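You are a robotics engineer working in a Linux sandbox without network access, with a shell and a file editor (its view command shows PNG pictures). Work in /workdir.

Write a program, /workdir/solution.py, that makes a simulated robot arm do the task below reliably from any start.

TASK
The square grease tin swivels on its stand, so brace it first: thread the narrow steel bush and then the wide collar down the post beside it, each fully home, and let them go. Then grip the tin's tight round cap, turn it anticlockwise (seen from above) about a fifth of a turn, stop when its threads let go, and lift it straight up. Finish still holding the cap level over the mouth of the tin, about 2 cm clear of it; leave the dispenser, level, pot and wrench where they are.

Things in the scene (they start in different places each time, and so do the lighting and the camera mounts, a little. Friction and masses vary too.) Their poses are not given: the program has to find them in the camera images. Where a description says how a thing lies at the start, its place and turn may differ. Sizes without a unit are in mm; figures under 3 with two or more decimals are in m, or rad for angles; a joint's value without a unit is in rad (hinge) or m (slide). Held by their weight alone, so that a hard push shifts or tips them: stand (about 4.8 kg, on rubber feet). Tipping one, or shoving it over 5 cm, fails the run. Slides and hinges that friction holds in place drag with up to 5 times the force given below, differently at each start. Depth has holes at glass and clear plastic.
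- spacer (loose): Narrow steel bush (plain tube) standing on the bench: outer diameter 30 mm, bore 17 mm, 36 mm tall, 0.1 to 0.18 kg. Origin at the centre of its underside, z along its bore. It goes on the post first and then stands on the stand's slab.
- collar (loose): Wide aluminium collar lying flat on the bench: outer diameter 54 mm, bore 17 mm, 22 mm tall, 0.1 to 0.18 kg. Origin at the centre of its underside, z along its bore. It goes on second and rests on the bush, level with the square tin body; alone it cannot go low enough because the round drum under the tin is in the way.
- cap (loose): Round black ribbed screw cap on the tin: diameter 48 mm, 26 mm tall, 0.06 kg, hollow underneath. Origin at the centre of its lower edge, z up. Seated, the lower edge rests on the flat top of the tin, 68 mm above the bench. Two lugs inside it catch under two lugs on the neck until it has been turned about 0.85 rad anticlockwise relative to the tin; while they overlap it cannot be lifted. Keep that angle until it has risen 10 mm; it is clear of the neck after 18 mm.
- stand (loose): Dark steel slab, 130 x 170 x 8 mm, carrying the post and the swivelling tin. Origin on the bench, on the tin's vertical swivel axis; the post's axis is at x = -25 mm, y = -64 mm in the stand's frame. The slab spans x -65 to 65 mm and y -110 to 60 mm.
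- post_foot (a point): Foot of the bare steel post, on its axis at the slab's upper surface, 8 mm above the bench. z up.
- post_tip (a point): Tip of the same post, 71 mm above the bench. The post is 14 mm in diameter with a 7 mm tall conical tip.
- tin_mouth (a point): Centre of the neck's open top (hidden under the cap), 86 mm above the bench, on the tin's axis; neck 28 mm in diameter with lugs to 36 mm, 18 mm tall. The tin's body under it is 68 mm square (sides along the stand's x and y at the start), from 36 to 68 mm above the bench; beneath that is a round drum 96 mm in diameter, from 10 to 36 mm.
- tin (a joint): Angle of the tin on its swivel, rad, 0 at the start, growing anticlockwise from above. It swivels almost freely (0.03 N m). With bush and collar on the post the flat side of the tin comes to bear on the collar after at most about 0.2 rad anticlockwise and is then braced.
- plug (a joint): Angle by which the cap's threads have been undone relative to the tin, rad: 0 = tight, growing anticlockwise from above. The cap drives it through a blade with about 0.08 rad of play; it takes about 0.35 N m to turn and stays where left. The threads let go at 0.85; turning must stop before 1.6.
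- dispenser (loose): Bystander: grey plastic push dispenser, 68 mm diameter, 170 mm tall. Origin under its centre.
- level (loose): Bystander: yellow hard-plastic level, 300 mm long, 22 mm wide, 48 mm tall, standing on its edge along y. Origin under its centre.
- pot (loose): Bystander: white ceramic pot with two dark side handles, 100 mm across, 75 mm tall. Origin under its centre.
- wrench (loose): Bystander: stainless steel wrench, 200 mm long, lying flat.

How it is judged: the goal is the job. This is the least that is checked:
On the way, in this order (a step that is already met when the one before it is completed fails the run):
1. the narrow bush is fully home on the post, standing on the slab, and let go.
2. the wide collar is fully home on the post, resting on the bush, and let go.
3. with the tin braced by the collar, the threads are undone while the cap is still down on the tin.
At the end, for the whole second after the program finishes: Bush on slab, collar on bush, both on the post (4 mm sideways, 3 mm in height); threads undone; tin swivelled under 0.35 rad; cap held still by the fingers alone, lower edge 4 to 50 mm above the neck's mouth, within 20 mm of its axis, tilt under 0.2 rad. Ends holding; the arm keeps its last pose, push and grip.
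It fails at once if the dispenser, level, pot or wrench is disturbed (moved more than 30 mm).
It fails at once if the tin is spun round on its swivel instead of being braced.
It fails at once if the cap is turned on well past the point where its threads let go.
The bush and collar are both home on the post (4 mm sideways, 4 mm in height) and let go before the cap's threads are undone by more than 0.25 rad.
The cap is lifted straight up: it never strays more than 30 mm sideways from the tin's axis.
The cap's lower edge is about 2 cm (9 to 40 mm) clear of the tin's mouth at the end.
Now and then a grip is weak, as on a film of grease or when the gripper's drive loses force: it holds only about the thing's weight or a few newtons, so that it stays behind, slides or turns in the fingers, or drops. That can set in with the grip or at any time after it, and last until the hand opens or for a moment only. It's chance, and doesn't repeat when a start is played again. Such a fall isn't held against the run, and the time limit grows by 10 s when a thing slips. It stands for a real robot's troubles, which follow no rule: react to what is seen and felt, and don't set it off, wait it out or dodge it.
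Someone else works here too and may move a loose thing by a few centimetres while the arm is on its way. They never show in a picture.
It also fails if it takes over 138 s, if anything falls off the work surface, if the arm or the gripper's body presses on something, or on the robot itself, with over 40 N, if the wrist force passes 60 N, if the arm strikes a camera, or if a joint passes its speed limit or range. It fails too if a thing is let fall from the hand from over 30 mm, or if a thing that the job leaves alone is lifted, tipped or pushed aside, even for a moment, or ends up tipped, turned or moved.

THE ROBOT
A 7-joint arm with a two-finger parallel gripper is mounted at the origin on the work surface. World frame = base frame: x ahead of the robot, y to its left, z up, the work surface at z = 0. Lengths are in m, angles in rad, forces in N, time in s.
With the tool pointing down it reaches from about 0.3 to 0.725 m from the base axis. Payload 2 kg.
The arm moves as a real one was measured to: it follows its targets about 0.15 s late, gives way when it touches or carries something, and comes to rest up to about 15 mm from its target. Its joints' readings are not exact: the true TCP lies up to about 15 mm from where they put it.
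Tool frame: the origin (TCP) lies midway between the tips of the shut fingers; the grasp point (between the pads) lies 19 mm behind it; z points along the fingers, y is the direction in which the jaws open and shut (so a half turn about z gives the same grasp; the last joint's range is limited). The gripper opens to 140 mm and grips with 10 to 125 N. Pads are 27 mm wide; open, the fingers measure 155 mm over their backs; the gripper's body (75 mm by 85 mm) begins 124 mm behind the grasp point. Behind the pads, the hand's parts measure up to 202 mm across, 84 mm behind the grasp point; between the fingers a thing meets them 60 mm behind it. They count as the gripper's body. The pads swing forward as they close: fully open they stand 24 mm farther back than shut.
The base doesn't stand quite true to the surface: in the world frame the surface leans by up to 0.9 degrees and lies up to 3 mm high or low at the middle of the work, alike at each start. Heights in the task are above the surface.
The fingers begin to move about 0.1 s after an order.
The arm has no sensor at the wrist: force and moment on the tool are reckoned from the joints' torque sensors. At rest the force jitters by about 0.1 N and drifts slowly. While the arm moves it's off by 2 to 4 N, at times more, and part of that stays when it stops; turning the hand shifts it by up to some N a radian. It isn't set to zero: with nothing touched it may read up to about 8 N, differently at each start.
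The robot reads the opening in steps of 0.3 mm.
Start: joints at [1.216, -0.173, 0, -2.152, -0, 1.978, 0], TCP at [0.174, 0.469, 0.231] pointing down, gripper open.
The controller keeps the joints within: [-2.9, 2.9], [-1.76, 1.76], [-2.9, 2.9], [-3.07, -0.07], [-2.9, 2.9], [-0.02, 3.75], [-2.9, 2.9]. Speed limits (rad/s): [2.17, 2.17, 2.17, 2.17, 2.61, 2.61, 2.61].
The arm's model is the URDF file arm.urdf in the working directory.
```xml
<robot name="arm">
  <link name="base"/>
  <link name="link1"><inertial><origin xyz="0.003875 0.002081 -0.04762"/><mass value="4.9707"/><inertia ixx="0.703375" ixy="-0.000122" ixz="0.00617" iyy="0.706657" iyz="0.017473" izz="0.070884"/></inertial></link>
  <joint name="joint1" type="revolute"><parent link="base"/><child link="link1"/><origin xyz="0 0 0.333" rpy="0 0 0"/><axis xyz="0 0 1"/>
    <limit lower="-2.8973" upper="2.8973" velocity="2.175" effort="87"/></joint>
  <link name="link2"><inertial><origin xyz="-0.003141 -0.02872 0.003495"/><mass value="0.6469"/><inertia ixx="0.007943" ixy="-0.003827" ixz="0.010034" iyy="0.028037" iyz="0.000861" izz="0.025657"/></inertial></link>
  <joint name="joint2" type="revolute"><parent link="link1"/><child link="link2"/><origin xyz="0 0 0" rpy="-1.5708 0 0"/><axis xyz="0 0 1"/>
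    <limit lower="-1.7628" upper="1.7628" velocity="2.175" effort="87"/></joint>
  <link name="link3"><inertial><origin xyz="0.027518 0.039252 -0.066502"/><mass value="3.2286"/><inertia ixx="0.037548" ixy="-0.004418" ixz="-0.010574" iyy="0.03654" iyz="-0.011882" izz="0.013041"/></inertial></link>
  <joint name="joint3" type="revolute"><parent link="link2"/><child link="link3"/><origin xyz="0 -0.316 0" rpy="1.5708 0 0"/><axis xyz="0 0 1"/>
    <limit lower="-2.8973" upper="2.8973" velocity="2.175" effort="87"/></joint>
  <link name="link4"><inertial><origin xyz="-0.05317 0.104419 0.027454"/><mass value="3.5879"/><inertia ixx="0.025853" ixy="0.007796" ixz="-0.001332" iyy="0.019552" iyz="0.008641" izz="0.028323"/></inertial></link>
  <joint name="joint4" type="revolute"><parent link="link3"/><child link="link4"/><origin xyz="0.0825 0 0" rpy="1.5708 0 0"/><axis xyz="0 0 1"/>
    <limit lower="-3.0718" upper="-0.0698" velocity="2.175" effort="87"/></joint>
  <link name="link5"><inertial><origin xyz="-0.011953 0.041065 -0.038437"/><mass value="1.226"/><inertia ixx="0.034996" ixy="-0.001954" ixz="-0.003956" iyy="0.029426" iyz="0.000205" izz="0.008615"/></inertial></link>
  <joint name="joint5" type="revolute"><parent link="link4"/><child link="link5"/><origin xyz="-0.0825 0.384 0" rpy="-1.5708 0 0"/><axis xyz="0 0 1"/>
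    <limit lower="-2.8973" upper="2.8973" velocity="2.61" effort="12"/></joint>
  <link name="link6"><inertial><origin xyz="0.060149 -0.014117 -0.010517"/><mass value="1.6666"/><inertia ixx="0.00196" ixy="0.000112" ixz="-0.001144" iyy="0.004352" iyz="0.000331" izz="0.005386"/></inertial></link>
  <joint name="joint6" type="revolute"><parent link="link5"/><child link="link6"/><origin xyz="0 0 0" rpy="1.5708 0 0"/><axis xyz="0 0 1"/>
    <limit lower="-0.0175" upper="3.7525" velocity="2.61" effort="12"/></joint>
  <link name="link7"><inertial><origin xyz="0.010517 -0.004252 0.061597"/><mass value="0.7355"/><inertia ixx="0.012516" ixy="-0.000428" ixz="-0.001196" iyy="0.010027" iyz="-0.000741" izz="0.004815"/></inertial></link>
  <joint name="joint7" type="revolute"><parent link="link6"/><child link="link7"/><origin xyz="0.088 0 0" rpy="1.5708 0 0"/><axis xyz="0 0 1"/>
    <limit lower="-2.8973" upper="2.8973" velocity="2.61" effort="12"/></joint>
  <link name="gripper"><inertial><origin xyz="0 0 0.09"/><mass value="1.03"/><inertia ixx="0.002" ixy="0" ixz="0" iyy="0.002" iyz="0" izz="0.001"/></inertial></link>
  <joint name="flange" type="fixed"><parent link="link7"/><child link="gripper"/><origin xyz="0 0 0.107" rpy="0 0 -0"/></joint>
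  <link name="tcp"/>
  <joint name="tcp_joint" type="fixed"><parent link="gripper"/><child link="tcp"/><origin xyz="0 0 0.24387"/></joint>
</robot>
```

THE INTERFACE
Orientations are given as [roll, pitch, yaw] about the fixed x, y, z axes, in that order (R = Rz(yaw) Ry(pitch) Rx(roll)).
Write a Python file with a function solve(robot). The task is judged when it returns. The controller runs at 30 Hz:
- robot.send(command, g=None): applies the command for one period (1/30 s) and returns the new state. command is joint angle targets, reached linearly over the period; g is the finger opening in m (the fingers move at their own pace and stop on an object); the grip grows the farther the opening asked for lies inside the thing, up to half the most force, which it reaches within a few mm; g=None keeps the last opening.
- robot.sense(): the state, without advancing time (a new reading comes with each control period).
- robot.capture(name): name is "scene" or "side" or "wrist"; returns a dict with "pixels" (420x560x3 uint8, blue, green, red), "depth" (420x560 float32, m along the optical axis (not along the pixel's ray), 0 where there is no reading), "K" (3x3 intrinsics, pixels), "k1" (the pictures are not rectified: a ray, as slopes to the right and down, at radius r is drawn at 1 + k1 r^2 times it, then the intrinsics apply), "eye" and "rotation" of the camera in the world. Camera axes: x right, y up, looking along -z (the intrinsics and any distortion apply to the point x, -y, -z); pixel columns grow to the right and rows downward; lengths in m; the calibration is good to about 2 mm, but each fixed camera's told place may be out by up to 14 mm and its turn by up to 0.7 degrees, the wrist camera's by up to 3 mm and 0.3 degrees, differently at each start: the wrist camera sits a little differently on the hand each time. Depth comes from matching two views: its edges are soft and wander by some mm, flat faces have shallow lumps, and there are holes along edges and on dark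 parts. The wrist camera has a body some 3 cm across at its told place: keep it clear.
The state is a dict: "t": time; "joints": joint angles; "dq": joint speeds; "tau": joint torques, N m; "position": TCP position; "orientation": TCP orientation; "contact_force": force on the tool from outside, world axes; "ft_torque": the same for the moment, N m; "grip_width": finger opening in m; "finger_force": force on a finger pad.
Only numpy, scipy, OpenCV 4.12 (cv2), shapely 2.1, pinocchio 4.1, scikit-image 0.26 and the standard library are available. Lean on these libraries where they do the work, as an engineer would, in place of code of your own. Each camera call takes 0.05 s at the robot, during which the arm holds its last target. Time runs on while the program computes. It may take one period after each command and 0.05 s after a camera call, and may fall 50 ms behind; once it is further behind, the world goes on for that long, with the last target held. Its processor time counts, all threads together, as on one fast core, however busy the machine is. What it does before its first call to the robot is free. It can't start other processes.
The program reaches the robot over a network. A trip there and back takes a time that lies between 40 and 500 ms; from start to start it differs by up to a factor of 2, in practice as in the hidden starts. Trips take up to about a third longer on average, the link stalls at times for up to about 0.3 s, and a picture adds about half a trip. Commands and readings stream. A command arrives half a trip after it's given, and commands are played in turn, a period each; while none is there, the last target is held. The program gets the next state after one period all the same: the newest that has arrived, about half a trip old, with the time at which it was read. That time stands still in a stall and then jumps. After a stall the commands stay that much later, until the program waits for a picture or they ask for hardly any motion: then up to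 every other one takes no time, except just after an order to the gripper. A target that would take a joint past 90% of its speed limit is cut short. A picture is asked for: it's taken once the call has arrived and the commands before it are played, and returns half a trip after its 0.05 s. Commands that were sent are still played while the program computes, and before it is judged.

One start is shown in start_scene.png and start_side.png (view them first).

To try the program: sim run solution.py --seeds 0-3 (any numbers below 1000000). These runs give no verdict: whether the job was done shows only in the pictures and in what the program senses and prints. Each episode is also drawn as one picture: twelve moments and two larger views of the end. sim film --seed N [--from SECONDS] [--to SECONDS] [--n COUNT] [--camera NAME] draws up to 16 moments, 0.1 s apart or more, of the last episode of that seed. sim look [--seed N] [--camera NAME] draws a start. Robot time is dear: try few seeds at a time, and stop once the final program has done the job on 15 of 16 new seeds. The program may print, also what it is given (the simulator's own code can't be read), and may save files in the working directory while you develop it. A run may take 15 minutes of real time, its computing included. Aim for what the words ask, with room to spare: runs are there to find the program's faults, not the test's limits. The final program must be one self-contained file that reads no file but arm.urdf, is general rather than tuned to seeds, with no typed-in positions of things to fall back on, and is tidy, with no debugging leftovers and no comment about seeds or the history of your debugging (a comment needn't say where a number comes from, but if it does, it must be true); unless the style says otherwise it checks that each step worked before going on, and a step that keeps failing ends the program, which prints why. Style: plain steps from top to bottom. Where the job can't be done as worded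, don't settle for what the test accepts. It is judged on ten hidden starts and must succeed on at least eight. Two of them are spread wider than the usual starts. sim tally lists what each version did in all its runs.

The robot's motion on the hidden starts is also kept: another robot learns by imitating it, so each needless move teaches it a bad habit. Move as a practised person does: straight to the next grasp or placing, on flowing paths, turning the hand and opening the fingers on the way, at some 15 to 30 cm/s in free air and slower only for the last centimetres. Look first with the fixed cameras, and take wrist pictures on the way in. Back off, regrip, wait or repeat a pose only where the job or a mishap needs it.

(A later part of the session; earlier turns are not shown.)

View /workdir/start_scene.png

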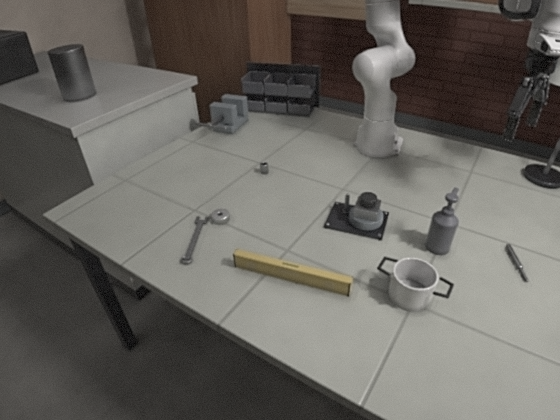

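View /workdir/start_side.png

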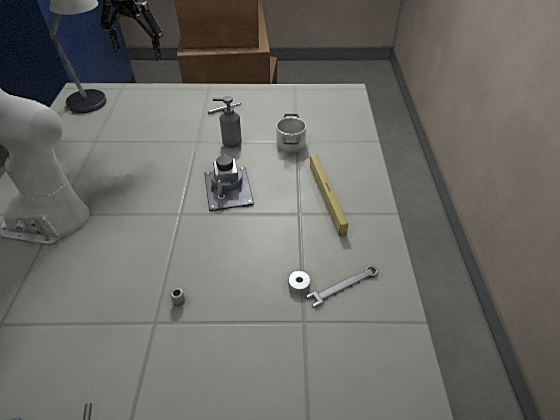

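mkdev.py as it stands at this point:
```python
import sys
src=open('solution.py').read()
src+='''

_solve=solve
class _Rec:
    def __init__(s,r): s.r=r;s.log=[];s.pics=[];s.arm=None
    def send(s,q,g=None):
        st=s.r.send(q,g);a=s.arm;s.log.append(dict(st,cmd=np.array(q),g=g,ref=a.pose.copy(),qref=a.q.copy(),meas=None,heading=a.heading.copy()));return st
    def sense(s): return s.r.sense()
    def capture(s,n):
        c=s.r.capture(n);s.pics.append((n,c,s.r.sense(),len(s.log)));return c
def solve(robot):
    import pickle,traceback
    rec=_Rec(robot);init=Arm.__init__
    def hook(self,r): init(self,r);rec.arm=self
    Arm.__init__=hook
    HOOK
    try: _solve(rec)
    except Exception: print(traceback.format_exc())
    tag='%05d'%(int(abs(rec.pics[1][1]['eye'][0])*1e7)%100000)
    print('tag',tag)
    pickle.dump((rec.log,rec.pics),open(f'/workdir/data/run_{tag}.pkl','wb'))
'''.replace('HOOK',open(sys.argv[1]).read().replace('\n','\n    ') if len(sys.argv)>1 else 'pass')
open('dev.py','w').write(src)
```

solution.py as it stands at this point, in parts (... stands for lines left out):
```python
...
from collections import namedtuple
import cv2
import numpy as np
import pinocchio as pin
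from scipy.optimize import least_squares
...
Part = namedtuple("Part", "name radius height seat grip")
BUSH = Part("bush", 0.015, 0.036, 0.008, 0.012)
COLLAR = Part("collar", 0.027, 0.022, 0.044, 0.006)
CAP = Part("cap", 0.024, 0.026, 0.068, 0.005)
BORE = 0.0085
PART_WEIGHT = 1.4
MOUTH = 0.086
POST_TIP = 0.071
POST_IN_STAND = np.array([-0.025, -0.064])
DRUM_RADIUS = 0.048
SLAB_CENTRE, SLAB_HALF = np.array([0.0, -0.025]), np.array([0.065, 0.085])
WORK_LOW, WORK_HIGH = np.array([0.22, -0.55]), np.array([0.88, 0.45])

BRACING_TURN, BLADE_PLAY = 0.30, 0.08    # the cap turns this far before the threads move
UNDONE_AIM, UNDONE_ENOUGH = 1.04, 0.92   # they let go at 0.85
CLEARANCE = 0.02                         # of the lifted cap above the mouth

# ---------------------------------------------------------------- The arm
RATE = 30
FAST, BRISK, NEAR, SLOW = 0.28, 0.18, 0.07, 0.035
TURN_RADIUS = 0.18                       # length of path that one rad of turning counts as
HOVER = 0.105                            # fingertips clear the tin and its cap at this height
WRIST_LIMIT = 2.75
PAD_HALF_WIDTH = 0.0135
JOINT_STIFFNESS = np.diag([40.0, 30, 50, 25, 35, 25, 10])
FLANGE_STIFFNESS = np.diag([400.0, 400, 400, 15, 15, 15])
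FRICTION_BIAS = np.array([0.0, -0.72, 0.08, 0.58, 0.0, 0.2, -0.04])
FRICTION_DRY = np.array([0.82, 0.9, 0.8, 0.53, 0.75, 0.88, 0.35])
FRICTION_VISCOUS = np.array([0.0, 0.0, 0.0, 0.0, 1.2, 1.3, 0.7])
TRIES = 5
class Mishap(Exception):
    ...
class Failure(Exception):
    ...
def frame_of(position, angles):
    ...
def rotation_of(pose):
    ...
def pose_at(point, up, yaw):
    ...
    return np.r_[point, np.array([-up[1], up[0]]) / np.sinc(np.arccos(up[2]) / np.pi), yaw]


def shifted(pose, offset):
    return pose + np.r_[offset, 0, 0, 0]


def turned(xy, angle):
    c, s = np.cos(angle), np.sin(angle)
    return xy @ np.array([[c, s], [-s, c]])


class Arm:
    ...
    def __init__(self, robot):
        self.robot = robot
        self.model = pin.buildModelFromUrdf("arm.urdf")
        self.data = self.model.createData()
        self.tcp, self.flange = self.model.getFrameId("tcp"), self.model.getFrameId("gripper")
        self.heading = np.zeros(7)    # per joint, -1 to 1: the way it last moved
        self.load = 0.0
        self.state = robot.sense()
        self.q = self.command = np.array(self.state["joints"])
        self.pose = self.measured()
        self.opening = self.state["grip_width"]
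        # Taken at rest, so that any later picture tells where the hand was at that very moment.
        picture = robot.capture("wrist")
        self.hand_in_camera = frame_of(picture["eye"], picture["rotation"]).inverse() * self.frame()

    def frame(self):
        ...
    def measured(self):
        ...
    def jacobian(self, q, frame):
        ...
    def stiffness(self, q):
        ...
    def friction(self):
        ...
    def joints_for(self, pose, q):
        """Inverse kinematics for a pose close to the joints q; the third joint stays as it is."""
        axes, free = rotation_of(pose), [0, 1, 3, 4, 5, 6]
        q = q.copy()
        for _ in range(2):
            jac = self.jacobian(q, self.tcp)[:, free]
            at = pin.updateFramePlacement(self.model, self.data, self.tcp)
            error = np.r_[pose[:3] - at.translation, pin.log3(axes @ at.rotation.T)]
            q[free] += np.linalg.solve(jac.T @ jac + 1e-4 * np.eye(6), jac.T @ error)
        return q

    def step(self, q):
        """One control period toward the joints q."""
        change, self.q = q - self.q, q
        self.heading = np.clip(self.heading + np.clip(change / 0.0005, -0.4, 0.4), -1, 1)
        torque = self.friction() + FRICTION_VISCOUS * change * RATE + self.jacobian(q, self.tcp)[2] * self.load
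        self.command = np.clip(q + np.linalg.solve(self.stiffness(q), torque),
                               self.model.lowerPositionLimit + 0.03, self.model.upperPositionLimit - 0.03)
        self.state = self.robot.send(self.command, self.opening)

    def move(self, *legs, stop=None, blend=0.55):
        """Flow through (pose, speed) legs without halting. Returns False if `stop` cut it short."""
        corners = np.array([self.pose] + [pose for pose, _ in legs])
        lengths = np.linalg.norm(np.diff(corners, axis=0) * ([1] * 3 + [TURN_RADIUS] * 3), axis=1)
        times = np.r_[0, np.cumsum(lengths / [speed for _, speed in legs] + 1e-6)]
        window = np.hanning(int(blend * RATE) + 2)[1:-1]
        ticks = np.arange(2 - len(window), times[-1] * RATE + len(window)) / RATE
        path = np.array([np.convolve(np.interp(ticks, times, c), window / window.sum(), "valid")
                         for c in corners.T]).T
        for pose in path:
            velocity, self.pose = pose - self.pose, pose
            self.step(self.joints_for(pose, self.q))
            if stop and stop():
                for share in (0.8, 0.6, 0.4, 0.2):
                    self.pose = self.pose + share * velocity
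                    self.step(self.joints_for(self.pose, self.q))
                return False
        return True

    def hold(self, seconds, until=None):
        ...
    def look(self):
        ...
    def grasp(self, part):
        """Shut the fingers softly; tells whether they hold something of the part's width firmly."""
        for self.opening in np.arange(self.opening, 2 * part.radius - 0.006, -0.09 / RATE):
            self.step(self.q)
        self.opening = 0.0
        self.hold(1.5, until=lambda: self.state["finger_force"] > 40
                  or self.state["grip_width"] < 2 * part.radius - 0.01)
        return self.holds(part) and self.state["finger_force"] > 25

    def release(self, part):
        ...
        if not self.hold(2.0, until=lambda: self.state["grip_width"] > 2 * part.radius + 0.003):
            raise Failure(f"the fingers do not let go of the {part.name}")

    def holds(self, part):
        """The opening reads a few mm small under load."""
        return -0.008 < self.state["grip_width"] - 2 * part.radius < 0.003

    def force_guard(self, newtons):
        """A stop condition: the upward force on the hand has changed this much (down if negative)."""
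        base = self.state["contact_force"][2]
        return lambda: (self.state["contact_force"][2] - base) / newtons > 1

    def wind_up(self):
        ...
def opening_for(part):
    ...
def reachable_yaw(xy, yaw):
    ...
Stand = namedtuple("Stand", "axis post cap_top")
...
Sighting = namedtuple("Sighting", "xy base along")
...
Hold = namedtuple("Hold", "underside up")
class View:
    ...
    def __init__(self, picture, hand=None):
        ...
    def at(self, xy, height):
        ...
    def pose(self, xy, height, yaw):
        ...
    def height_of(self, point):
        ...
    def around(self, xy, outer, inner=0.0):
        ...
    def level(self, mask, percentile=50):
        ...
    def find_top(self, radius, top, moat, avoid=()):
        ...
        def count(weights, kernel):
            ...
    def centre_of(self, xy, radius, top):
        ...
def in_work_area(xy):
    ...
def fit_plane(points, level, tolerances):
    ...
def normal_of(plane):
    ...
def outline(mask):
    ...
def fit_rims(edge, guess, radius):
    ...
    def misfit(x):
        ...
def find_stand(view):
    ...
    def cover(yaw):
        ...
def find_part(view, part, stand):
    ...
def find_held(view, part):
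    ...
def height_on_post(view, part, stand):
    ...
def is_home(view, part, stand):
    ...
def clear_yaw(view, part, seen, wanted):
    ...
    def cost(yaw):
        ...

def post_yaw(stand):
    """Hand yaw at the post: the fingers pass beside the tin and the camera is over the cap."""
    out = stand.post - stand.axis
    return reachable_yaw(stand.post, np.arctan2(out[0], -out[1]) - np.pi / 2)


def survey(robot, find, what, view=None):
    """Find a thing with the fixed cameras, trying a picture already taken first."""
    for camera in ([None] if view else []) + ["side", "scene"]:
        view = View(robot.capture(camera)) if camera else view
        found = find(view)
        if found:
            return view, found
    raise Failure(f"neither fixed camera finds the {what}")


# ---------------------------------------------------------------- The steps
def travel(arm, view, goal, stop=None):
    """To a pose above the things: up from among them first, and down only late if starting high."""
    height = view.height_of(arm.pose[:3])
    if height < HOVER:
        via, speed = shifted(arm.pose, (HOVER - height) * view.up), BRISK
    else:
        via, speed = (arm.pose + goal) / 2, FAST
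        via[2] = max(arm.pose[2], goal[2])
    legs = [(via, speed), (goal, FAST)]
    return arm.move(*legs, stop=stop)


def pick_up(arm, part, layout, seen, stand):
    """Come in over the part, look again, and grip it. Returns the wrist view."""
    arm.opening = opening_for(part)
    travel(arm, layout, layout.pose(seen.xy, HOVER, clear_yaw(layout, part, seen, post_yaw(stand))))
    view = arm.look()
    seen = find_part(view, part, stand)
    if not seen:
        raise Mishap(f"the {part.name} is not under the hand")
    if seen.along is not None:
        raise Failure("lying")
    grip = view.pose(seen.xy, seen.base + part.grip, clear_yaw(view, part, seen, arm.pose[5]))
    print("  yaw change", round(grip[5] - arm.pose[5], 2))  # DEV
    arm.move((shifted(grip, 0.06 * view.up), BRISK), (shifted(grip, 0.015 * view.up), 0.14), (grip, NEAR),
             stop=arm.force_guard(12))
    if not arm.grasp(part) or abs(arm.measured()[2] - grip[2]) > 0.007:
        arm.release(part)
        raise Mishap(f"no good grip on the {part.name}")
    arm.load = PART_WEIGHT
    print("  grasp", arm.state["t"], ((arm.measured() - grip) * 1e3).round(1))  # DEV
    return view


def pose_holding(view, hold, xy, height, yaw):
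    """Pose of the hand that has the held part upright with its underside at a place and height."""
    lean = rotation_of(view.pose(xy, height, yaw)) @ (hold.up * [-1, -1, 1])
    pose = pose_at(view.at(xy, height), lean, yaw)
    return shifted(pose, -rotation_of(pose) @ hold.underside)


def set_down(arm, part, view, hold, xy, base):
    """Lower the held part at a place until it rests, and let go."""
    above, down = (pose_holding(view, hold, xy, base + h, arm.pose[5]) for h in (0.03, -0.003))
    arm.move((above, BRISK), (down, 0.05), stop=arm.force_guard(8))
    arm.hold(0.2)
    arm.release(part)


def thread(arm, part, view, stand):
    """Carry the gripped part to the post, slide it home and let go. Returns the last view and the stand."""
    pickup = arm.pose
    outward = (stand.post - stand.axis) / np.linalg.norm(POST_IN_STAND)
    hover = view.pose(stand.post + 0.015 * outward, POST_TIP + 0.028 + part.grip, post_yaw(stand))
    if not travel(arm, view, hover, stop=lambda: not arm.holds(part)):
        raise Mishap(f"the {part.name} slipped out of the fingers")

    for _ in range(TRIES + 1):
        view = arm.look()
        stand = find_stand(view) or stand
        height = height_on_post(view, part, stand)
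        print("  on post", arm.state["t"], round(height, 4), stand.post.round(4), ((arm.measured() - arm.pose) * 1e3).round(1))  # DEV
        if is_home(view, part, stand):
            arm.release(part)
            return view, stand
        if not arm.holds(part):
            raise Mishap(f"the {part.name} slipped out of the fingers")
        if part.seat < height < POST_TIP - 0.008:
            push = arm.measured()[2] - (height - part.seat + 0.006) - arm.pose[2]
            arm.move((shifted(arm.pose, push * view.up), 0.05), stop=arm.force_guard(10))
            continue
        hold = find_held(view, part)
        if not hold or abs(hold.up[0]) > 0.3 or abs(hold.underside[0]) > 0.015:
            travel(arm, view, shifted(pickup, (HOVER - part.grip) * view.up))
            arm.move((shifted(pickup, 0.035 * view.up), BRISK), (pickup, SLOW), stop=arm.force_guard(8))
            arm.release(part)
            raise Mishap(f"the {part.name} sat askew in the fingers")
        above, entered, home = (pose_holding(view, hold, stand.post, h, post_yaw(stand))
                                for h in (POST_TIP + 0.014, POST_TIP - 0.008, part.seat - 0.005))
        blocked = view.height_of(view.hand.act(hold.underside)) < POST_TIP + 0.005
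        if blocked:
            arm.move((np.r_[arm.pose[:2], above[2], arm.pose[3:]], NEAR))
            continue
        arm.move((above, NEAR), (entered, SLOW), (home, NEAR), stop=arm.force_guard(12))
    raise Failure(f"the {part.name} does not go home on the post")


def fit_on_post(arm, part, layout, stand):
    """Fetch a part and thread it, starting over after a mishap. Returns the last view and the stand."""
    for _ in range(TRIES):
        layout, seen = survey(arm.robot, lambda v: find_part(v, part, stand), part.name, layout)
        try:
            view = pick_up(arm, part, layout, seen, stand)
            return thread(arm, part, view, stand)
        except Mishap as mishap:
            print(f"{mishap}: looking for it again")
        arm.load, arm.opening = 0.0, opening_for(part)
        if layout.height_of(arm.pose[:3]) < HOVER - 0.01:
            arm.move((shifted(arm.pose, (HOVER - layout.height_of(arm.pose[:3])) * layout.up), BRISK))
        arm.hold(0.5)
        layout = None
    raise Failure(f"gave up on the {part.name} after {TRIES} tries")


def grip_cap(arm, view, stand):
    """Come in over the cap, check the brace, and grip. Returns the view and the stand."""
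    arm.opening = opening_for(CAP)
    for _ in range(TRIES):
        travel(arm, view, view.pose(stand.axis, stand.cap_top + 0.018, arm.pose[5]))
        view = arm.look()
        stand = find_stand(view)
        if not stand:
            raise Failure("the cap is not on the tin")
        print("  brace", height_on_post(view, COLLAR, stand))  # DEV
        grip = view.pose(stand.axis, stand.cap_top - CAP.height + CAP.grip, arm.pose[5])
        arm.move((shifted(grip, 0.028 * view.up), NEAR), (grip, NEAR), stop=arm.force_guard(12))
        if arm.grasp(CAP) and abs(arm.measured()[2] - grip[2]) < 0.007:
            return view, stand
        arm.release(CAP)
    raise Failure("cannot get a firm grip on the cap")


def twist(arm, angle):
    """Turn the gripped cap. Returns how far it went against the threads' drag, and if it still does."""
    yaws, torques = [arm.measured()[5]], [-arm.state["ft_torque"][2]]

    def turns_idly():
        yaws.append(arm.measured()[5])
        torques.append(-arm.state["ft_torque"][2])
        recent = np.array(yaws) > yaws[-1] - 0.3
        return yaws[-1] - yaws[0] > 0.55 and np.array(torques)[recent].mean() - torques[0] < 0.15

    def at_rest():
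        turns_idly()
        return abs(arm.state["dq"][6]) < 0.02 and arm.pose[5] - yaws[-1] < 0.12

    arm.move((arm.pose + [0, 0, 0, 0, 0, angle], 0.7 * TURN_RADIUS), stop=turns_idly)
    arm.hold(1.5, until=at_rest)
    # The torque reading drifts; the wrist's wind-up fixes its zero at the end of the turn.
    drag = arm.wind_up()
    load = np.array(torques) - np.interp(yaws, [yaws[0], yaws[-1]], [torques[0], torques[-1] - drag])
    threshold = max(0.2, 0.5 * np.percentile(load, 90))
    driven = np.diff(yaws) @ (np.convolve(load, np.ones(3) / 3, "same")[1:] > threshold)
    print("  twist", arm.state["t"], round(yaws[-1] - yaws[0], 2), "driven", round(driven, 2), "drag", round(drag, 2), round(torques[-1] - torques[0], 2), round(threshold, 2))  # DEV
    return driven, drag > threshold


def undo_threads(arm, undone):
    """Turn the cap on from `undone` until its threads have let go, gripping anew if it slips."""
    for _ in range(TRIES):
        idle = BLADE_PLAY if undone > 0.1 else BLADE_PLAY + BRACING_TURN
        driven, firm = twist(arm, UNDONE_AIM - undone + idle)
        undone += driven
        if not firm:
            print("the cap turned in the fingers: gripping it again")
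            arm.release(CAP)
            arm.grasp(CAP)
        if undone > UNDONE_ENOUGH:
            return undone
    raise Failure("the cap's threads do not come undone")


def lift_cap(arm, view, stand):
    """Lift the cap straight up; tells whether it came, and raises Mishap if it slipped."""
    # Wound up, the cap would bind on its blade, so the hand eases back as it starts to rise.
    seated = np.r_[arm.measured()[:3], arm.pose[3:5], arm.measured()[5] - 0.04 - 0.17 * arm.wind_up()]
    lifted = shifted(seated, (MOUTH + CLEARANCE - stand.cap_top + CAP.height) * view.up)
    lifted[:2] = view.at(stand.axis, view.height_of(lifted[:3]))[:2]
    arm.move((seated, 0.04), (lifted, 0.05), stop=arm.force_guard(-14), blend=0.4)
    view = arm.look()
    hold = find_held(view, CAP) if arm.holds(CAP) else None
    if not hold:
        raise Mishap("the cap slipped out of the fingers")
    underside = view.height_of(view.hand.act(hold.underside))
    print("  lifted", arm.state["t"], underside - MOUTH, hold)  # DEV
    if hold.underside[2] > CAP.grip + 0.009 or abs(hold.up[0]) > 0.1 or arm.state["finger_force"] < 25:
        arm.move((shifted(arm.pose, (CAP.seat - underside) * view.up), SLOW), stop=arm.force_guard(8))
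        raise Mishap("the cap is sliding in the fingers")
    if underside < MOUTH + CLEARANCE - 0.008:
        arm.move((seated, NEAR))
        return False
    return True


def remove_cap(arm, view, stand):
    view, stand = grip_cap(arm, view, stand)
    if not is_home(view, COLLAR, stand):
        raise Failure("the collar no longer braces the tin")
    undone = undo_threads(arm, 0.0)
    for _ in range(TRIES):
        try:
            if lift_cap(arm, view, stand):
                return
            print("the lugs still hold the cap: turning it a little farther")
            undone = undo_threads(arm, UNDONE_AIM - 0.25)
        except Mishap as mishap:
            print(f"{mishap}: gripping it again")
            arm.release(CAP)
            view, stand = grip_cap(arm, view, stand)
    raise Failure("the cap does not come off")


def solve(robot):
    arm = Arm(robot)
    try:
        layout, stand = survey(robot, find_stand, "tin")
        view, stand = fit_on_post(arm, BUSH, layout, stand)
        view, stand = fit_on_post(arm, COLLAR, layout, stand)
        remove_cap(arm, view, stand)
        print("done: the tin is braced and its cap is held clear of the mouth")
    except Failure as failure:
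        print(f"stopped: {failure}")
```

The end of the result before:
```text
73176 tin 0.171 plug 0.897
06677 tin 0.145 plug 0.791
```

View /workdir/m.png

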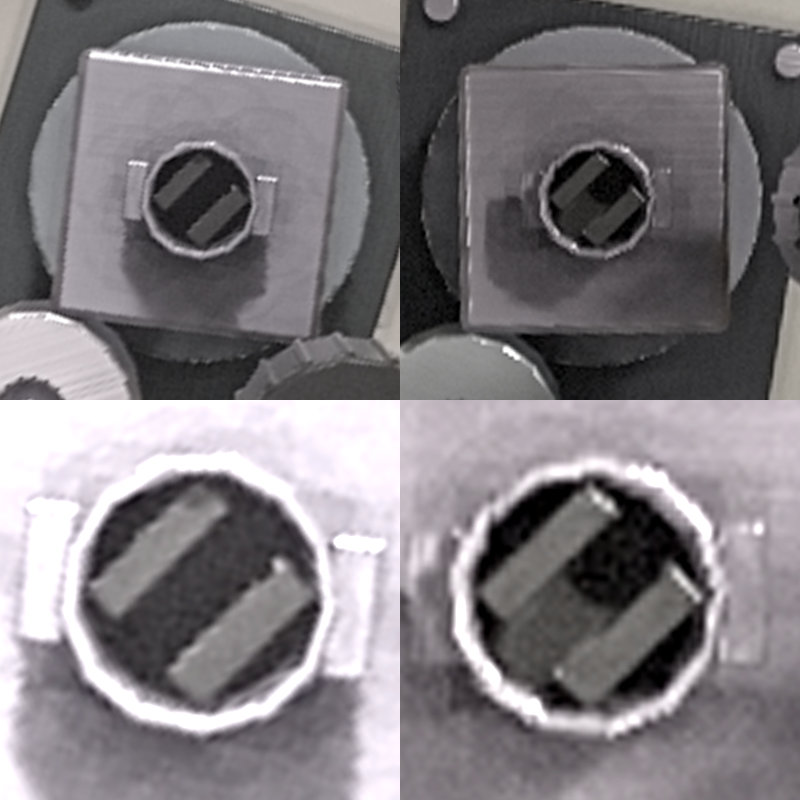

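```bash
cd /workdir; python3 - <<'E'
s=open('solution.py').read()
def R(a,b):
    global s
    assert s.count(a)==1,(s.count(a),a)
    s=s.replace(a,b)
def between(a,b,new):
    global s
    i=s.index(a);j=s.index(b,i) if b else len(s);s=s[:i]+new+s[j:]
between('BRACING_TURN, BLADE','CLEARANCE =','''IDLE_TURN = 0.28                         # of the cap, to brace the tin and take up the blade's play
BLADE_GIVE = 0.21                        # rad per N m by which the threads lag the cap under load
UNDONE_AIM, UNDONE_ENOUGH = 1.10, 0.96   # the threads let go at 0.85 and must stay short of 1.6
''')
R('''        self.load = 0.0
        self.state''','''        self.load = 0.0
        self.swivel = False           # the third joint is used only to lean the hand far over
        self.state''')
R('''"""Inverse kinematics for a pose close to the joints q; the third joint stays as it is."""
        axes, free = rotation_of(pose), [0, 1, 3, 4, 5, 6]''','''"""Inverse kinematics for a pose close to the joints q."""
        axes, free = rotation_of(pose), [j for j in range(7) if self.swivel or j != 2]''')
R('''    def step(self, q):''','''    def can_follow(self, poses):
        """Whether the joints stay in range, and turn at a moderate rate, on a path through poses."""
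        q, corners = self.q, [self.pose] + poses
        low, high = self.model.lowerPositionLimit + 0.1, self.model.upperPositionLimit - [0.1, 0.1, 0.1, 0.6, 0.1, 0.1, 0.1]
        for start, end in zip(corners, corners[1:]):
            for pose in np.linspace(start, end, int(length_of(end - start) / 0.01) + 2)[1:]:
                q, before = self.joints_for(pose, q), q
                if np.abs(q - before).max() > 0.13 or (q < low).any() or (q > high).any():
                    return False
        return True

    def step(self, q):''')
R('np.linalg.norm(np.diff(corners, axis=0) * ([1] * 3 + [TURN_RADIUS] * 3), axis=1)','length_of(np.diff(corners, axis=0))')
R('''def turned(xy''','''def length_of(change):
    return np.linalg.norm(change * ([1] * 3 + [TURN_RADIUS] * 3), axis=-1)


def turned(xy''')
R('''until=lambda: self.state["finger_force"] > 40
                  or self.state["grip_width"] < 2 * part.radius - 0.01)
        return self.holds(part) and self.state["finger_force"] > 25''','''until=lambda: self.firm() or self.state["grip_width"] < 2 * part.radius - 0.01)
        return self.holds(part) and self.firm()''')
R('''    def force_guard(''','''    def firm(self):
        return self.state["finger_force"] > 35

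    def force_guard(''')
between('def survey(','# ---------------------------------------------------------------- The steps','''def survey(arm, find, what, view=None):
    """Find a thing: in a picture already taken, else with the fixed cameras, else from the wrist."""
    found = view and find(view)
    for camera in ("side", "scene", "wrist"):
        if not found:
            view = arm.look() if camera == "wrist" else View(arm.robot.capture(camera))
            found = find(view)
    if not found:
        raise Failure(f"no camera finds the {what}")
    return view, found


''')
between('def travel(',None,'''def travel(arm, view, goal, stop=None):
    """To a pose above the things: up from among them first, or down only late if starting high."""
    height = view.height_of(arm.pose[:3])
    if height < HOVER:
        via, speed = shifted(arm.pose, (HOVER - height) * view.up), BRISK
    else:
        via, speed = (arm.pose + goal) / 2, FAST
        via[2] = max(arm.pose[2], goal[2])
    return arm.move((via, speed), (goal, FAST), stop=stop)


def pose_holding(view, hold, xy, height, yaw):
    """Pose of the hand that has the held part upright with its underside at a place and height."""
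    lean = rotation_of(view.pose(xy, height, yaw)) @ (hold.up * [-1, -1, 1])
    pose = pose_at(view.at(xy, height), lean, yaw)
    return shifted(pose, -rotation_of(pose) @ hold.underside)


def plan_standing_up(arm, view, seen, spot):
    """Shortest free path that grips a lying bush at 45 degrees and stands it on a spot; or None."""
    things = view.points[(view.h > 0.012) & (view.h < HOVER - 0.008) & ~view.around(seen.xy, 0.028)][::4]

    def crowded(pose):
        x, y, z = ((things - pose[:3]) @ rotation_of(pose)).T
        fingers = (np.abs(x) < 0.02) & (np.abs(y) < 0.045 - 0.5 * z) & (z < 0.002) & (z > -0.12)
        return (fingers | (np.abs(x) < 0.05) & (np.abs(y) < 0.08) & (z < -0.12)).sum() > 15

    plans, rise = [], 0.1 * view.up
    centre = view.at(seen.xy, seen.base + BUSH.radius)
    for way in (seen.along, -seen.along):
        down = view.at(seen.xy + way, 0) - view.at(seen.xy, 0)
        for yaw in np.arctan2(way[1], way[0]) + np.pi * np.arange(-2, 2):
            grip = pose_at(centre - 0.0015 * view.up, view.up - down, yaw)
            axes = rotation_of(grip)
            hold = Hold((centre + BUSH.height / 2 * down - grip[:3]) @ axes, -down @ axes)
            for turn in np.linspace(-np.pi, np.pi, 9):
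                rest = pose_holding(view, hold, spot, -0.002, yaw + turn)
                plans.append([shifted(grip, 0.7 * rise), grip, shifted(grip, rise), shifted(rest, rise), rest,
                              shifted(rest, 0.7 * rise), view.pose(spot, HOVER, reachable_yaw(spot, yaw + turn))])
    plans.sort(key=lambda path: length_of(np.diff([arm.pose] + path, axis=0)).sum())
    return next((path for path in plans if not crowded(path[1]) and not crowded(path[4])
                 and arm.can_follow(path)), None)


def stand_up(arm, view, seen, spot):
    """Stand a fallen bush on end again, and finish above it."""
    arm.swivel = True
    path = plan_standing_up(arm, view, seen, spot)
    if not path:
        raise Failure("the bush lies on its side where the hand cannot stand it up")
    over, grip, raised, above, rest, away, hover = path
    arm.move((over, LEANING), (grip, NEAR))
    gripped = arm.grasp(BUSH)
    if not gripped:
        arm.release(BUSH)
    arm.move((raised, LEANING), (above, LEANING), (shifted(rest, 0.015 * view.up), LEANING), (rest, SLOW))
    arm.hold(0.3)
    arm.release(BUSH)
    arm.move((away, LEANING), (hover, LEANING))
    arm.swivel = False


def pick_up(arm, part, layout, seen, stand, spot):
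    """Come in over the part, look again, and grip it. Returns the wrist view."""
    arm.opening = opening_for(part)
    travel(arm, layout, layout.pose(seen.xy, HOVER, clear_yaw(layout, part, seen, post_yaw(stand))))
    view = arm.look()
    seen = find_part(view, part, stand)
    if seen and seen.along is not None:
        print("the bush lies on its side: standing it up")
        stand_up(arm, view, seen, spot)
        view = arm.look()
        seen = find_part(view, part, stand)
    if not seen or seen.along is not None:
        raise Mishap(f"the {part.name} is not standing under the hand")
    grip = view.pose(seen.xy, seen.base + part.grip, clear_yaw(view, part, seen, arm.pose[5]))
    print("  yaw change", round(grip[5] - arm.pose[5], 2))  # DEV
    arm.move((shifted(grip, 0.06 * view.up), BRISK), (shifted(grip, 0.015 * view.up), 0.14), (grip, NEAR),
             stop=arm.force_guard(12))
    if not arm.grasp(part) or abs(arm.measured()[2] - grip[2]) > 0.007:
        arm.release(part)
        raise Mishap(f"no good grip on the {part.name}")
    arm.load = PART_WEIGHT
    print("  grasp", arm.state["t"], ((arm.measured() - grip) * 1e3).round(1))  # DEV
    return view


def put_back(arm, part, view, pickup):
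    """Return a badly held part to where it was gripped, and let go once it rests there."""
    if np.linalg.norm(arm.pose[:2] - pickup[:2]) > 0.02:
        travel(arm, view, shifted(pickup, (HOVER - part.grip) * view.up))
    low = shifted(pickup, min(0.03, arm.pose[2] - pickup[2]) * view.up)
    arm.move((low, BRISK), (pickup, NEAR), stop=arm.force_guard(10))
    arm.hold(0.2)
    arm.release(part)


def carry(arm, part, view, stand, pickup):
    """Bring the gripped part to just short of the post, halting if the grip weakens."""
    outward = (stand.post - stand.axis) / np.linalg.norm(POST_IN_STAND)
    hover = view.pose(stand.post + 0.015 * outward, POST_TIP + 0.028 + part.grip, post_yaw(stand))
    if travel(arm, view, hover, stop=lambda: not (arm.holds(part) and arm.firm())):
        return
    if arm.holds(part) and np.linalg.norm(arm.pose[:2] - pickup[:2]) < 0.02:
        put_back(arm, part, view, pickup)
        raise Mishap(f"the grip on the {part.name} went weak")
    if not travel(arm, view, hover, stop=lambda: not arm.holds(part)):
        raise Mishap(f"the {part.name} slipped out of the fingers")


def thread(arm, part, stand, pickup):
    """Slide the held part home on the post and let go. Returns the last view and the stand."""
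    for _ in range(TRIES + 1):
        view = arm.look()
        dropped = not arm.holds(part)
        if dropped:
            arm.release(part)
            view = arm.look()
        stand = find_stand(view) or stand
        height = height_on_post(view, part, stand)
        print("  on post", arm.state["t"], round(height, 4), stand.post.round(4), ((arm.measured() - arm.pose) * 1e3).round(1))  # DEV
        if is_home(view, part, stand):
            arm.release(part)
            return view, stand
        if dropped:
            raise Mishap(f"the {part.name} slipped out of the fingers")
        if part.seat < height < POST_TIP - 0.008:    # on the post, but not all the way down
            push = arm.measured()[2] - (height - part.seat + 0.006) - arm.pose[2]
            arm.move((shifted(arm.pose, push * view.up), 0.05), stop=arm.force_guard(10))
            continue
        hold = find_held(view, part)
        if not hold or abs(hold.up[0]) > 0.3 or abs(hold.underside[0]) > 0.015:
            put_back(arm, part, view, pickup)
            raise Mishap(f"the {part.name} sat askew in the fingers")
        above, entered, home = (pose_holding(view, hold, stand.post, h, post_yaw(stand))
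                                for h in (POST_TIP + 0.014, POST_TIP - 0.008, part.seat - 0.005))
        if view.height_of(view.hand.act(hold.underside)) < POST_TIP + 0.005:    # caught on the tip
            arm.move((np.r_[arm.pose[:2], above[2], arm.pose[3:]], NEAR))
            continue
        arm.move((above, NEAR), (entered, SLOW), (home, NEAR), stop=arm.force_guard(12))
    raise Failure(f"the {part.name} does not go home on the post")


def fit_on_post(arm, part, layout, stand):
    """Fetch a part and thread it, starting over after a mishap. Returns the last view and the stand."""
    spot = None
    for _ in range(TRIES):
        layout, seen = survey(arm, lambda view: find_part(view, part, stand), part.name, layout)
        spot = seen.xy if spot is None else spot
        try:
            view = pick_up(arm, part, layout, seen, stand, spot)
            pickup = arm.pose
            carry(arm, part, view, stand, pickup)
            return thread(arm, part, stand, pickup)
        except Mishap as mishap:
            print(f"{mishap}: looking for it again")
        arm.load, arm.opening = 0.0, opening_for(part)
        arm.move((shifted(arm.pose, max(0.0, HOVER - layout.height_of(arm.pose[:3])) * layout.up), BRISK))
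        layout = None
    raise Failure(f"gave up on the {part.name} after {TRIES} tries")


def grip_cap(arm, view, stand):
    """Come in over the cap, look, and grip it. Returns the view and the stand."""
    arm.opening = opening_for(CAP)
    for _ in range(TRIES):
        travel(arm, view, view.pose(stand.axis, stand.cap_top + 0.018, arm.pose[5]))
        view = arm.look()
        stand = find_stand(view)
        if not stand:
            raise Failure("the cap is not on the tin")
        grip = view.pose(stand.axis, stand.cap_top - CAP.height + CAP.grip, arm.pose[5])
        arm.move((shifted(grip, 0.028 * view.up), NEAR), (grip, NEAR), stop=arm.force_guard(12))
        if arm.grasp(CAP) and abs(arm.measured()[2] - grip[2]) < 0.007:
            return view, stand
        arm.release(CAP)
    raise Failure("cannot get a firm grip on the cap")


def twist(arm, angle):
    """Turn the gripped cap anticlockwise, stopping if the grip weakens.

    Returns how far the hand turned without slipping, and the threads' drag (None after a slip)."""
    start, yaws, torques = arm.measured()[5], [], []

    def weakened():
        yaws.append(arm.measured()[5] - start)
        torques.append(-arm.state["ft_torque"][2])
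        return not arm.firm()

    def at_rest():
        return weakened() or (abs(arm.state["dq"][6]) < 0.02 and arm.pose[5] - arm.measured()[5] < 0.12)

    if arm.move((arm.pose + [0, 0, 0, 0, 0, angle], 0.75 * TURN_RADIUS), stop=weakened):
        arm.hold(1.5, until=at_rest)
    print("  twist", arm.state["t"], round(yaws[-1], 3), "drag", round(arm.wind_up(), 2), arm.firm())  # DEV
    if not arm.firm():
        return yaws[-1], None
    if arm.wind_up() > 0.22:
        return yaws[-1], arm.wind_up()
    # The fingers squeeze but nothing resists: they slid from where the torque fell away, or all along.
    fall = np.convolve(torques, np.r_[-np.ones(5), np.ones(5)] / 5, "valid")
    return (yaws[fall.argmax() + 4] if fall.max() > 0.35 else 0.0), None


def undo_threads(arm, cap_turn):
    """Turn the cap on from an angle until its threads have let go, gripping anew if it slips."""
    drag, wound = 1.0, False
    for _ in range(TRIES):
        turn, felt = twist(arm, IDLE_TURN + UNDONE_AIM - cap_turn + (0.0 if wound else (BLADE_GIVE + 0.04) * drag))
        drag = felt or drag
        cap_turn = max(cap_turn + turn - (0.0 if wound else BLADE_GIVE * drag), min(cap_turn + turn, IDLE_TURN))
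        wound = felt is not None
        print("  undone", round(cap_turn - IDLE_TURN, 3))  # DEV
        if not wound:
            print("the cap turned in the fingers: gripping it again")
            arm.release(CAP)
            arm.grasp(CAP)
        if cap_turn - IDLE_TURN > UNDONE_ENOUGH:
            return
    raise Failure("the cap's threads do not come undone")


def lift_cap(arm, view, stand):
    """Lift the cap straight up; tells whether it came, and raises Mishap if it slipped."""
    # Wound up, the cap would bind on its blade, so the hand eases off as it starts to rise.
    here = arm.measured()
    seated = np.r_[here[:3], arm.pose[3:5], here[5] - 0.02 - 0.18 * max(0.0, arm.wind_up())]
    lifted = shifted(seated, (MOUTH + CLEARANCE - stand.cap_top + CAP.height) * view.up)
    lifted[:2] = view.at(stand.axis, view.height_of(lifted[:3]))[:2]
    pulling = arm.force_guard(-16)
    arm.move((seated, 0.08), (lifted, 0.05), stop=lambda: pulling() or not arm.firm(), blend=0.4)
    view = arm.look()
    hold = find_held(view, CAP) if arm.holds(CAP) else None
    if not hold:
        raise Mishap("the cap slipped out of the fingers")
    underside = view.height_of(view.hand.act(hold.underside))
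    print("  lifted", arm.state["t"], underside - MOUTH, hold)  # DEV
    if hold.underside[2] > CAP.grip + 0.006 or abs(hold.up[0]) > 0.1 or not arm.firm():
        arm.move((shifted(arm.pose, (CAP.seat - underside) * view.up), 0.05), stop=arm.force_guard(8))
        raise Mishap("the cap is sliding in the fingers")
    if underside < CAP.seat + 0.008 and pulling():
        arm.move((seated, NEAR))
        arm.hold(0.5)
        return False
    shortfall = MOUTH + CLEARANCE - underside
    if abs(shortfall) > 0.006:
        raise NotImplementedError
    return True


def take_cap_off(arm, view, stand):
    for _ in range(TRIES):
        try:
            if lift_cap(arm, view, stand):
                return
            print("the lugs still hold the cap: turning it farther")
            undo_threads(arm, IDLE_TURN + 0.7)
        except Mishap as mishap:
            print(f"{mishap}: gripping it again")
            arm.release(CAP)
            view, stand = grip_cap(arm, view, stand)
    raise Failure("the cap does not come off")


def solve(robot):
    try:
        arm = Arm(robot)
        layout, stand = survey(arm, find_stand, "tin")
        view, stand = fit_on_post(arm, BUSH, layout, stand)
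        view, stand = fit_on_post(arm, COLLAR, layout, stand)
        view, stand = grip_cap(arm, view, stand)
        if not is_home(view, COLLAR, stand):
            raise Failure("the collar does not brace the tin")
        undo_threads(arm, 0.0)
        take_cap_off(arm, view, stand)
        print("done: the tin is braced and its cap is held clear of the mouth")
    except Failure as failure:
        print(f"stopped: {failure}")
''')
R('''    shortfall = MOUTH + CLEARANCE - underside
    if abs(shortfall) > 0.006:
        raise NotImplementedError
    return True''','''    if underside < MOUTH + CLEARANCE - 0.007:    # halted by a passing snag or weakness
        arm.move((lifted, 0.05))
        arm.hold(0.6)
        if not (arm.holds(CAP) and arm.firm() and arm.measured()[2] > lifted[2] - 0.007):
            arm.move((seated, 0.05), stop=arm.force_guard(25))
            raise Mishap("the cap does not rise with the hand")
    return True''')
R("FAST, BRISK, NEAR, SLOW = 0.28, 0.18, 0.07, 0.035","FAST, BRISK, LEANING, NEAR, SLOW = 0.28, 0.18, 0.12, 0.07, 0.035")
R('''    gripped = arm.grasp(BUSH)
    if not gripped:
        arm.release(BUSH)
''','''    if not arm.grasp(BUSH):
        arm.release(BUSH)
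        arm.move((over, LEANING), (start, LEANING))
        arm.swivel = False
        raise Mishap("no good grip on the lying bush")
''')
R('''    arm.swivel = True
    path''','''    start, arm.swivel = arm.pose, True
    path''')
open('solution.py','w').write(s)
E
cat > hook_plug.py <<'E'
global take_cap_off
_lc=take_cap_off
def take_cap_off(arm,view,stand):
    _lc(arm,view,stand)
    arm.move((shifted(arm.pose,rotation_of(arm.pose)[:,0]*.06),.1));arm.hold(.3);arm.look()
E
python3 mkdev.py hook_plug.py; sim run dev.py --seeds 6-9 | grep -v "  top" | tee out.txt; python3 plug.py $(awk '/tag /{print $2}' out.txt)
```

```text
seed 6: ran (36.06 s, 0.23 s of it while the program computed)
  peaks (forces smoothed over 0.04 s; joint_speed as a share of its limit): {'wrist_N': 9.92, 'joint_speed': 0.26}
  printed:
      part bush -1e-04 0.0354
      yaw change 0.0
      grasp 8.0417 [-0.9 -0.9 -1.4  0.8  1.  -2.3]
      on post 10.775 nan [0.616 0.111] [ 0.5  0.8  0.8 -0.6 -2.5 -3.6]
      held bush [-2.4  0. ] [ -0.   -1.4 -24.6]
      on post 13.9833 0.0082 [0.6149 0.1124] [ 0.1  0.7  4.7  4.1 -2.  -1.4]
      part collar -1e-04 0.0223
      yaw change 0.0
      grasp 19.9 [-0.4 -0.5 -0.9  0.4 -1.3 -1.9]
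      on post 22.9917 nan [0.6155 0.1109] [ 0.3  1.2  1.6  1.2 -2.4 -4.7]
      held collar [-2.1  0.2] [ -1.8   1.6 -16.2]
      on post 25.5 0.0444 [0.6146 0.112 ] [ 0.6  0.4  5.2  1.5 -3.5 -1. ]
    stopped: the cap is not on the tin
    tag 91116
seed 7: ran (38.06 s, 0.16 s of it while the program computed)
  peaks (forces smoothed over 0.04 s; joint_speed as a share of its limit): {'wrist_N': 9.5, 'joint_speed': 0.35}
  printed:
      part bush 0.0 0.0353
      yaw change 0.0
      grasp 8.0 [-0.7 -0.2 -1.4 -0.4 -1.4 -1.7]
      on post 10.9417 nan [ 0.5981 -0.0363] [ 1.3  1.9  1.1  2.5 -2.9 -5.3]
      held bush [-2.1  1.9] [ -2.    8.8 -24.2]
      on post 14.1083 0.008 [ 0.5976 -0.0349] [ 0.5  1.2  4.   4.3 -3.4 -1.6]
      part collar 0.0 0.0222
      yaw change 0.0
      grasp 18.8417 [-0.3  0.1 -1.1  1.4 -1.6 -1.5]
      on post 20.9417 nan [ 0.5978 -0.0364] [ 0.7  1.5  0.4  0.5  2.3 -5. ]
      held collar [-2.2  1.8] [  0.4   1.2 -16.1]
      on post 23.3167 0.0441 [ 0.5975 -0.0354] [ 0.7  0.4  4.7  1.8 -3.7 -2.1]
      twist 27.75 -0.0 drag 0.91 False
      undone -0.28
    the cap turned in the fingers: gripping it again
      twist 32.4333 1.611 drag 0.52 True
      undone 1.222
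      held cap [-0.6  2. ] [ -2.1   0.8 -20.6]
      lifted 34.5417 0.02028239111991534 Hold(underside=array([-0.00058406,  0.00197727,  0.00535632]), up=array([ 0.,  0., -1.]))
    done: the tin is braced and its cap is held clear of the mouth
    tag 18551
seed 8: ran (7.1 s, 0.17 s of it while the program computed)
  peaks (forces smoothed over 0.04 s; joint_speed as a share of its limit): {'wrist_N': 2.39, 'joint_speed': 0.28}; upsets: ['spacer was moved 16 mm at 4.7 s']
  printed:
      part bush -1e-04 0.0356
    the bush lies on its side: standing it up
    Traceback (most recent call last):
      File "/workdir/dev.py", line 778, in solve
        try: _solve(rec)
             ~~~~~~^^^^^
      File "/workdir/dev.py", line 747, in solve
        view, stand = fit_on_post(arm, BUSH, layout, stand)
                      ~~~~~~~~~~~^^^^^^^^^^^^^^^^^^^^^^^^^^
      File "/workdir/dev.py", line 625, in fit_on_post
        view = pick_up(arm, part, layout, seen, stand, spot)
      File "/workdir/dev.py", line 545, in pick_up
        stand_up(arm, view, seen, spot)
        ~~~~~~~~^^^^^^^^^^^^^^^^^^^^^^^
      File "/workdir/dev.py", line 520, in stand_up
        path = plan_standing_up(arm, view, seen, spot)
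      File "/workdir/dev.py", line 513, in plan_standing_up
        return next((path for path in plans if not crowded(path[1]) and not crowded(path[4])
      File "/workdir/dev.py", line 514, in <genexpr>
        and arm.can_follow(path)), None)
            ~~~~~~~~~~~~~~^^^^^^
      File "/workdir/dev.py", line 141, in can_follow
        q, before = self.joints_for(pose, q), q
                    ~~~~~~~~~~~~~~~^^^^^^^^^
      File "/workdir/dev.py", line 132, in joints_for
        q[free] += np.linalg.solve(jac.T @ jac + 1e-4 * np.eye(6), jac.T @ error)
                                   ~~~~~~~~~~~~^~~~~~~~~~~~~~~~~~
    ValueError: operands could not be broadcast together with shapes (7,7) (6,6) 
    
    tag 46651
seed 9: ran (33.67 s, 0.23 s of it while the program computed)
  peaks (forces smoothed over 0.04 s; joint_speed as a share of its limit): {'wrist_N': 10.47, 'joint_speed': 0.29}; upsets: ['spacer was moved 22 mm at 4.4 s']
  printed:
      part bush 0.0 0.0354
      yaw change 0.0
      grasp 7.4583 [-0.8 -1.  -1.3 -0.  -0.5 -2. ]
      on post 10.1 nan [0.4849 0.0921] [-1.2  1.3  1.3 -0.4  4.8 -5.6]
      held bush [-2.2 -0.2] [ -6.8  -4.4 -24.6]
      on post 13.0167 0.0081 [0.4839 0.0925] [ 0.4  0.5  4.4  2.9 -2.7 -1.7]
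      part collar -0.0 0.0223
      yaw change 0.0
      grasp 18.6667 [-0.1 -0.3 -0.7 -1.3 -2.1 -1.6]
      on post 21.9417 nan [0.485  0.0915] [ 1.1  1.9  1.2  1.6 -2.1 -6.9]
      held collar [-0.8 -0.1] [ -3.   -3.  -16.2]
      on post 24.2667 0.0444 [0.4843 0.0921] [ 0.4  0.3  5.1  1.3 -3.  -2.1]
    stopped: the cap is not on the tin
    tag 38697
seed 6 drawn, picture: /workdir/pics/film_24_6.png
seed 7 drawn, picture: /workdir/pics/film_24_7.png
seed 8 drawn, picture: /workdir/pics/film_24_8.png
seed 9 drawn, picture: /workdir/pics/film_24_9.png
4 run
91116 tin nan plug nan
18551 tin 0.166 plug 1.360
/workdir/plug.py:8: RuntimeWarning: Mean of empty slice.
  m=v.around(guess,.025)&(v.h>.083)&(v.h<.09);ax=v.xy[m].mean(0).astype(float)
numpy/_core/_methods.py:136: RuntimeWarning: invalid value encountered in divide
  ret = um.true_divide(
/workdir/plug.py:17: RuntimeWarning: invalid value encountered in scalar divide
  d=(np.angle(z)-a+np.pi/k)%(2*np.pi/k)-np.pi/k;w=abs(z)**2*(abs(d)<.25);a+=(w*d).sum()/w.sum()
Traceback (most recent call last):
  File "/workdir/plug.py", line 22, in <module>
    n,c0,s0,_=[p for p in pics if p[0]=='wrist' and .04<p[2]['position'][2]<.06][0];st=S.find_stand(S.View(c0,S.frame_of(s0['position'],s0['orientation'])))
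              ~~~~~~~~~~~~~~~~~~~~~~~~~~~~~~~~~~~~~~~~~~~~~~~~~~~~~~~~~~~~~~~~~~^^^
IndexError: list index out of range
```

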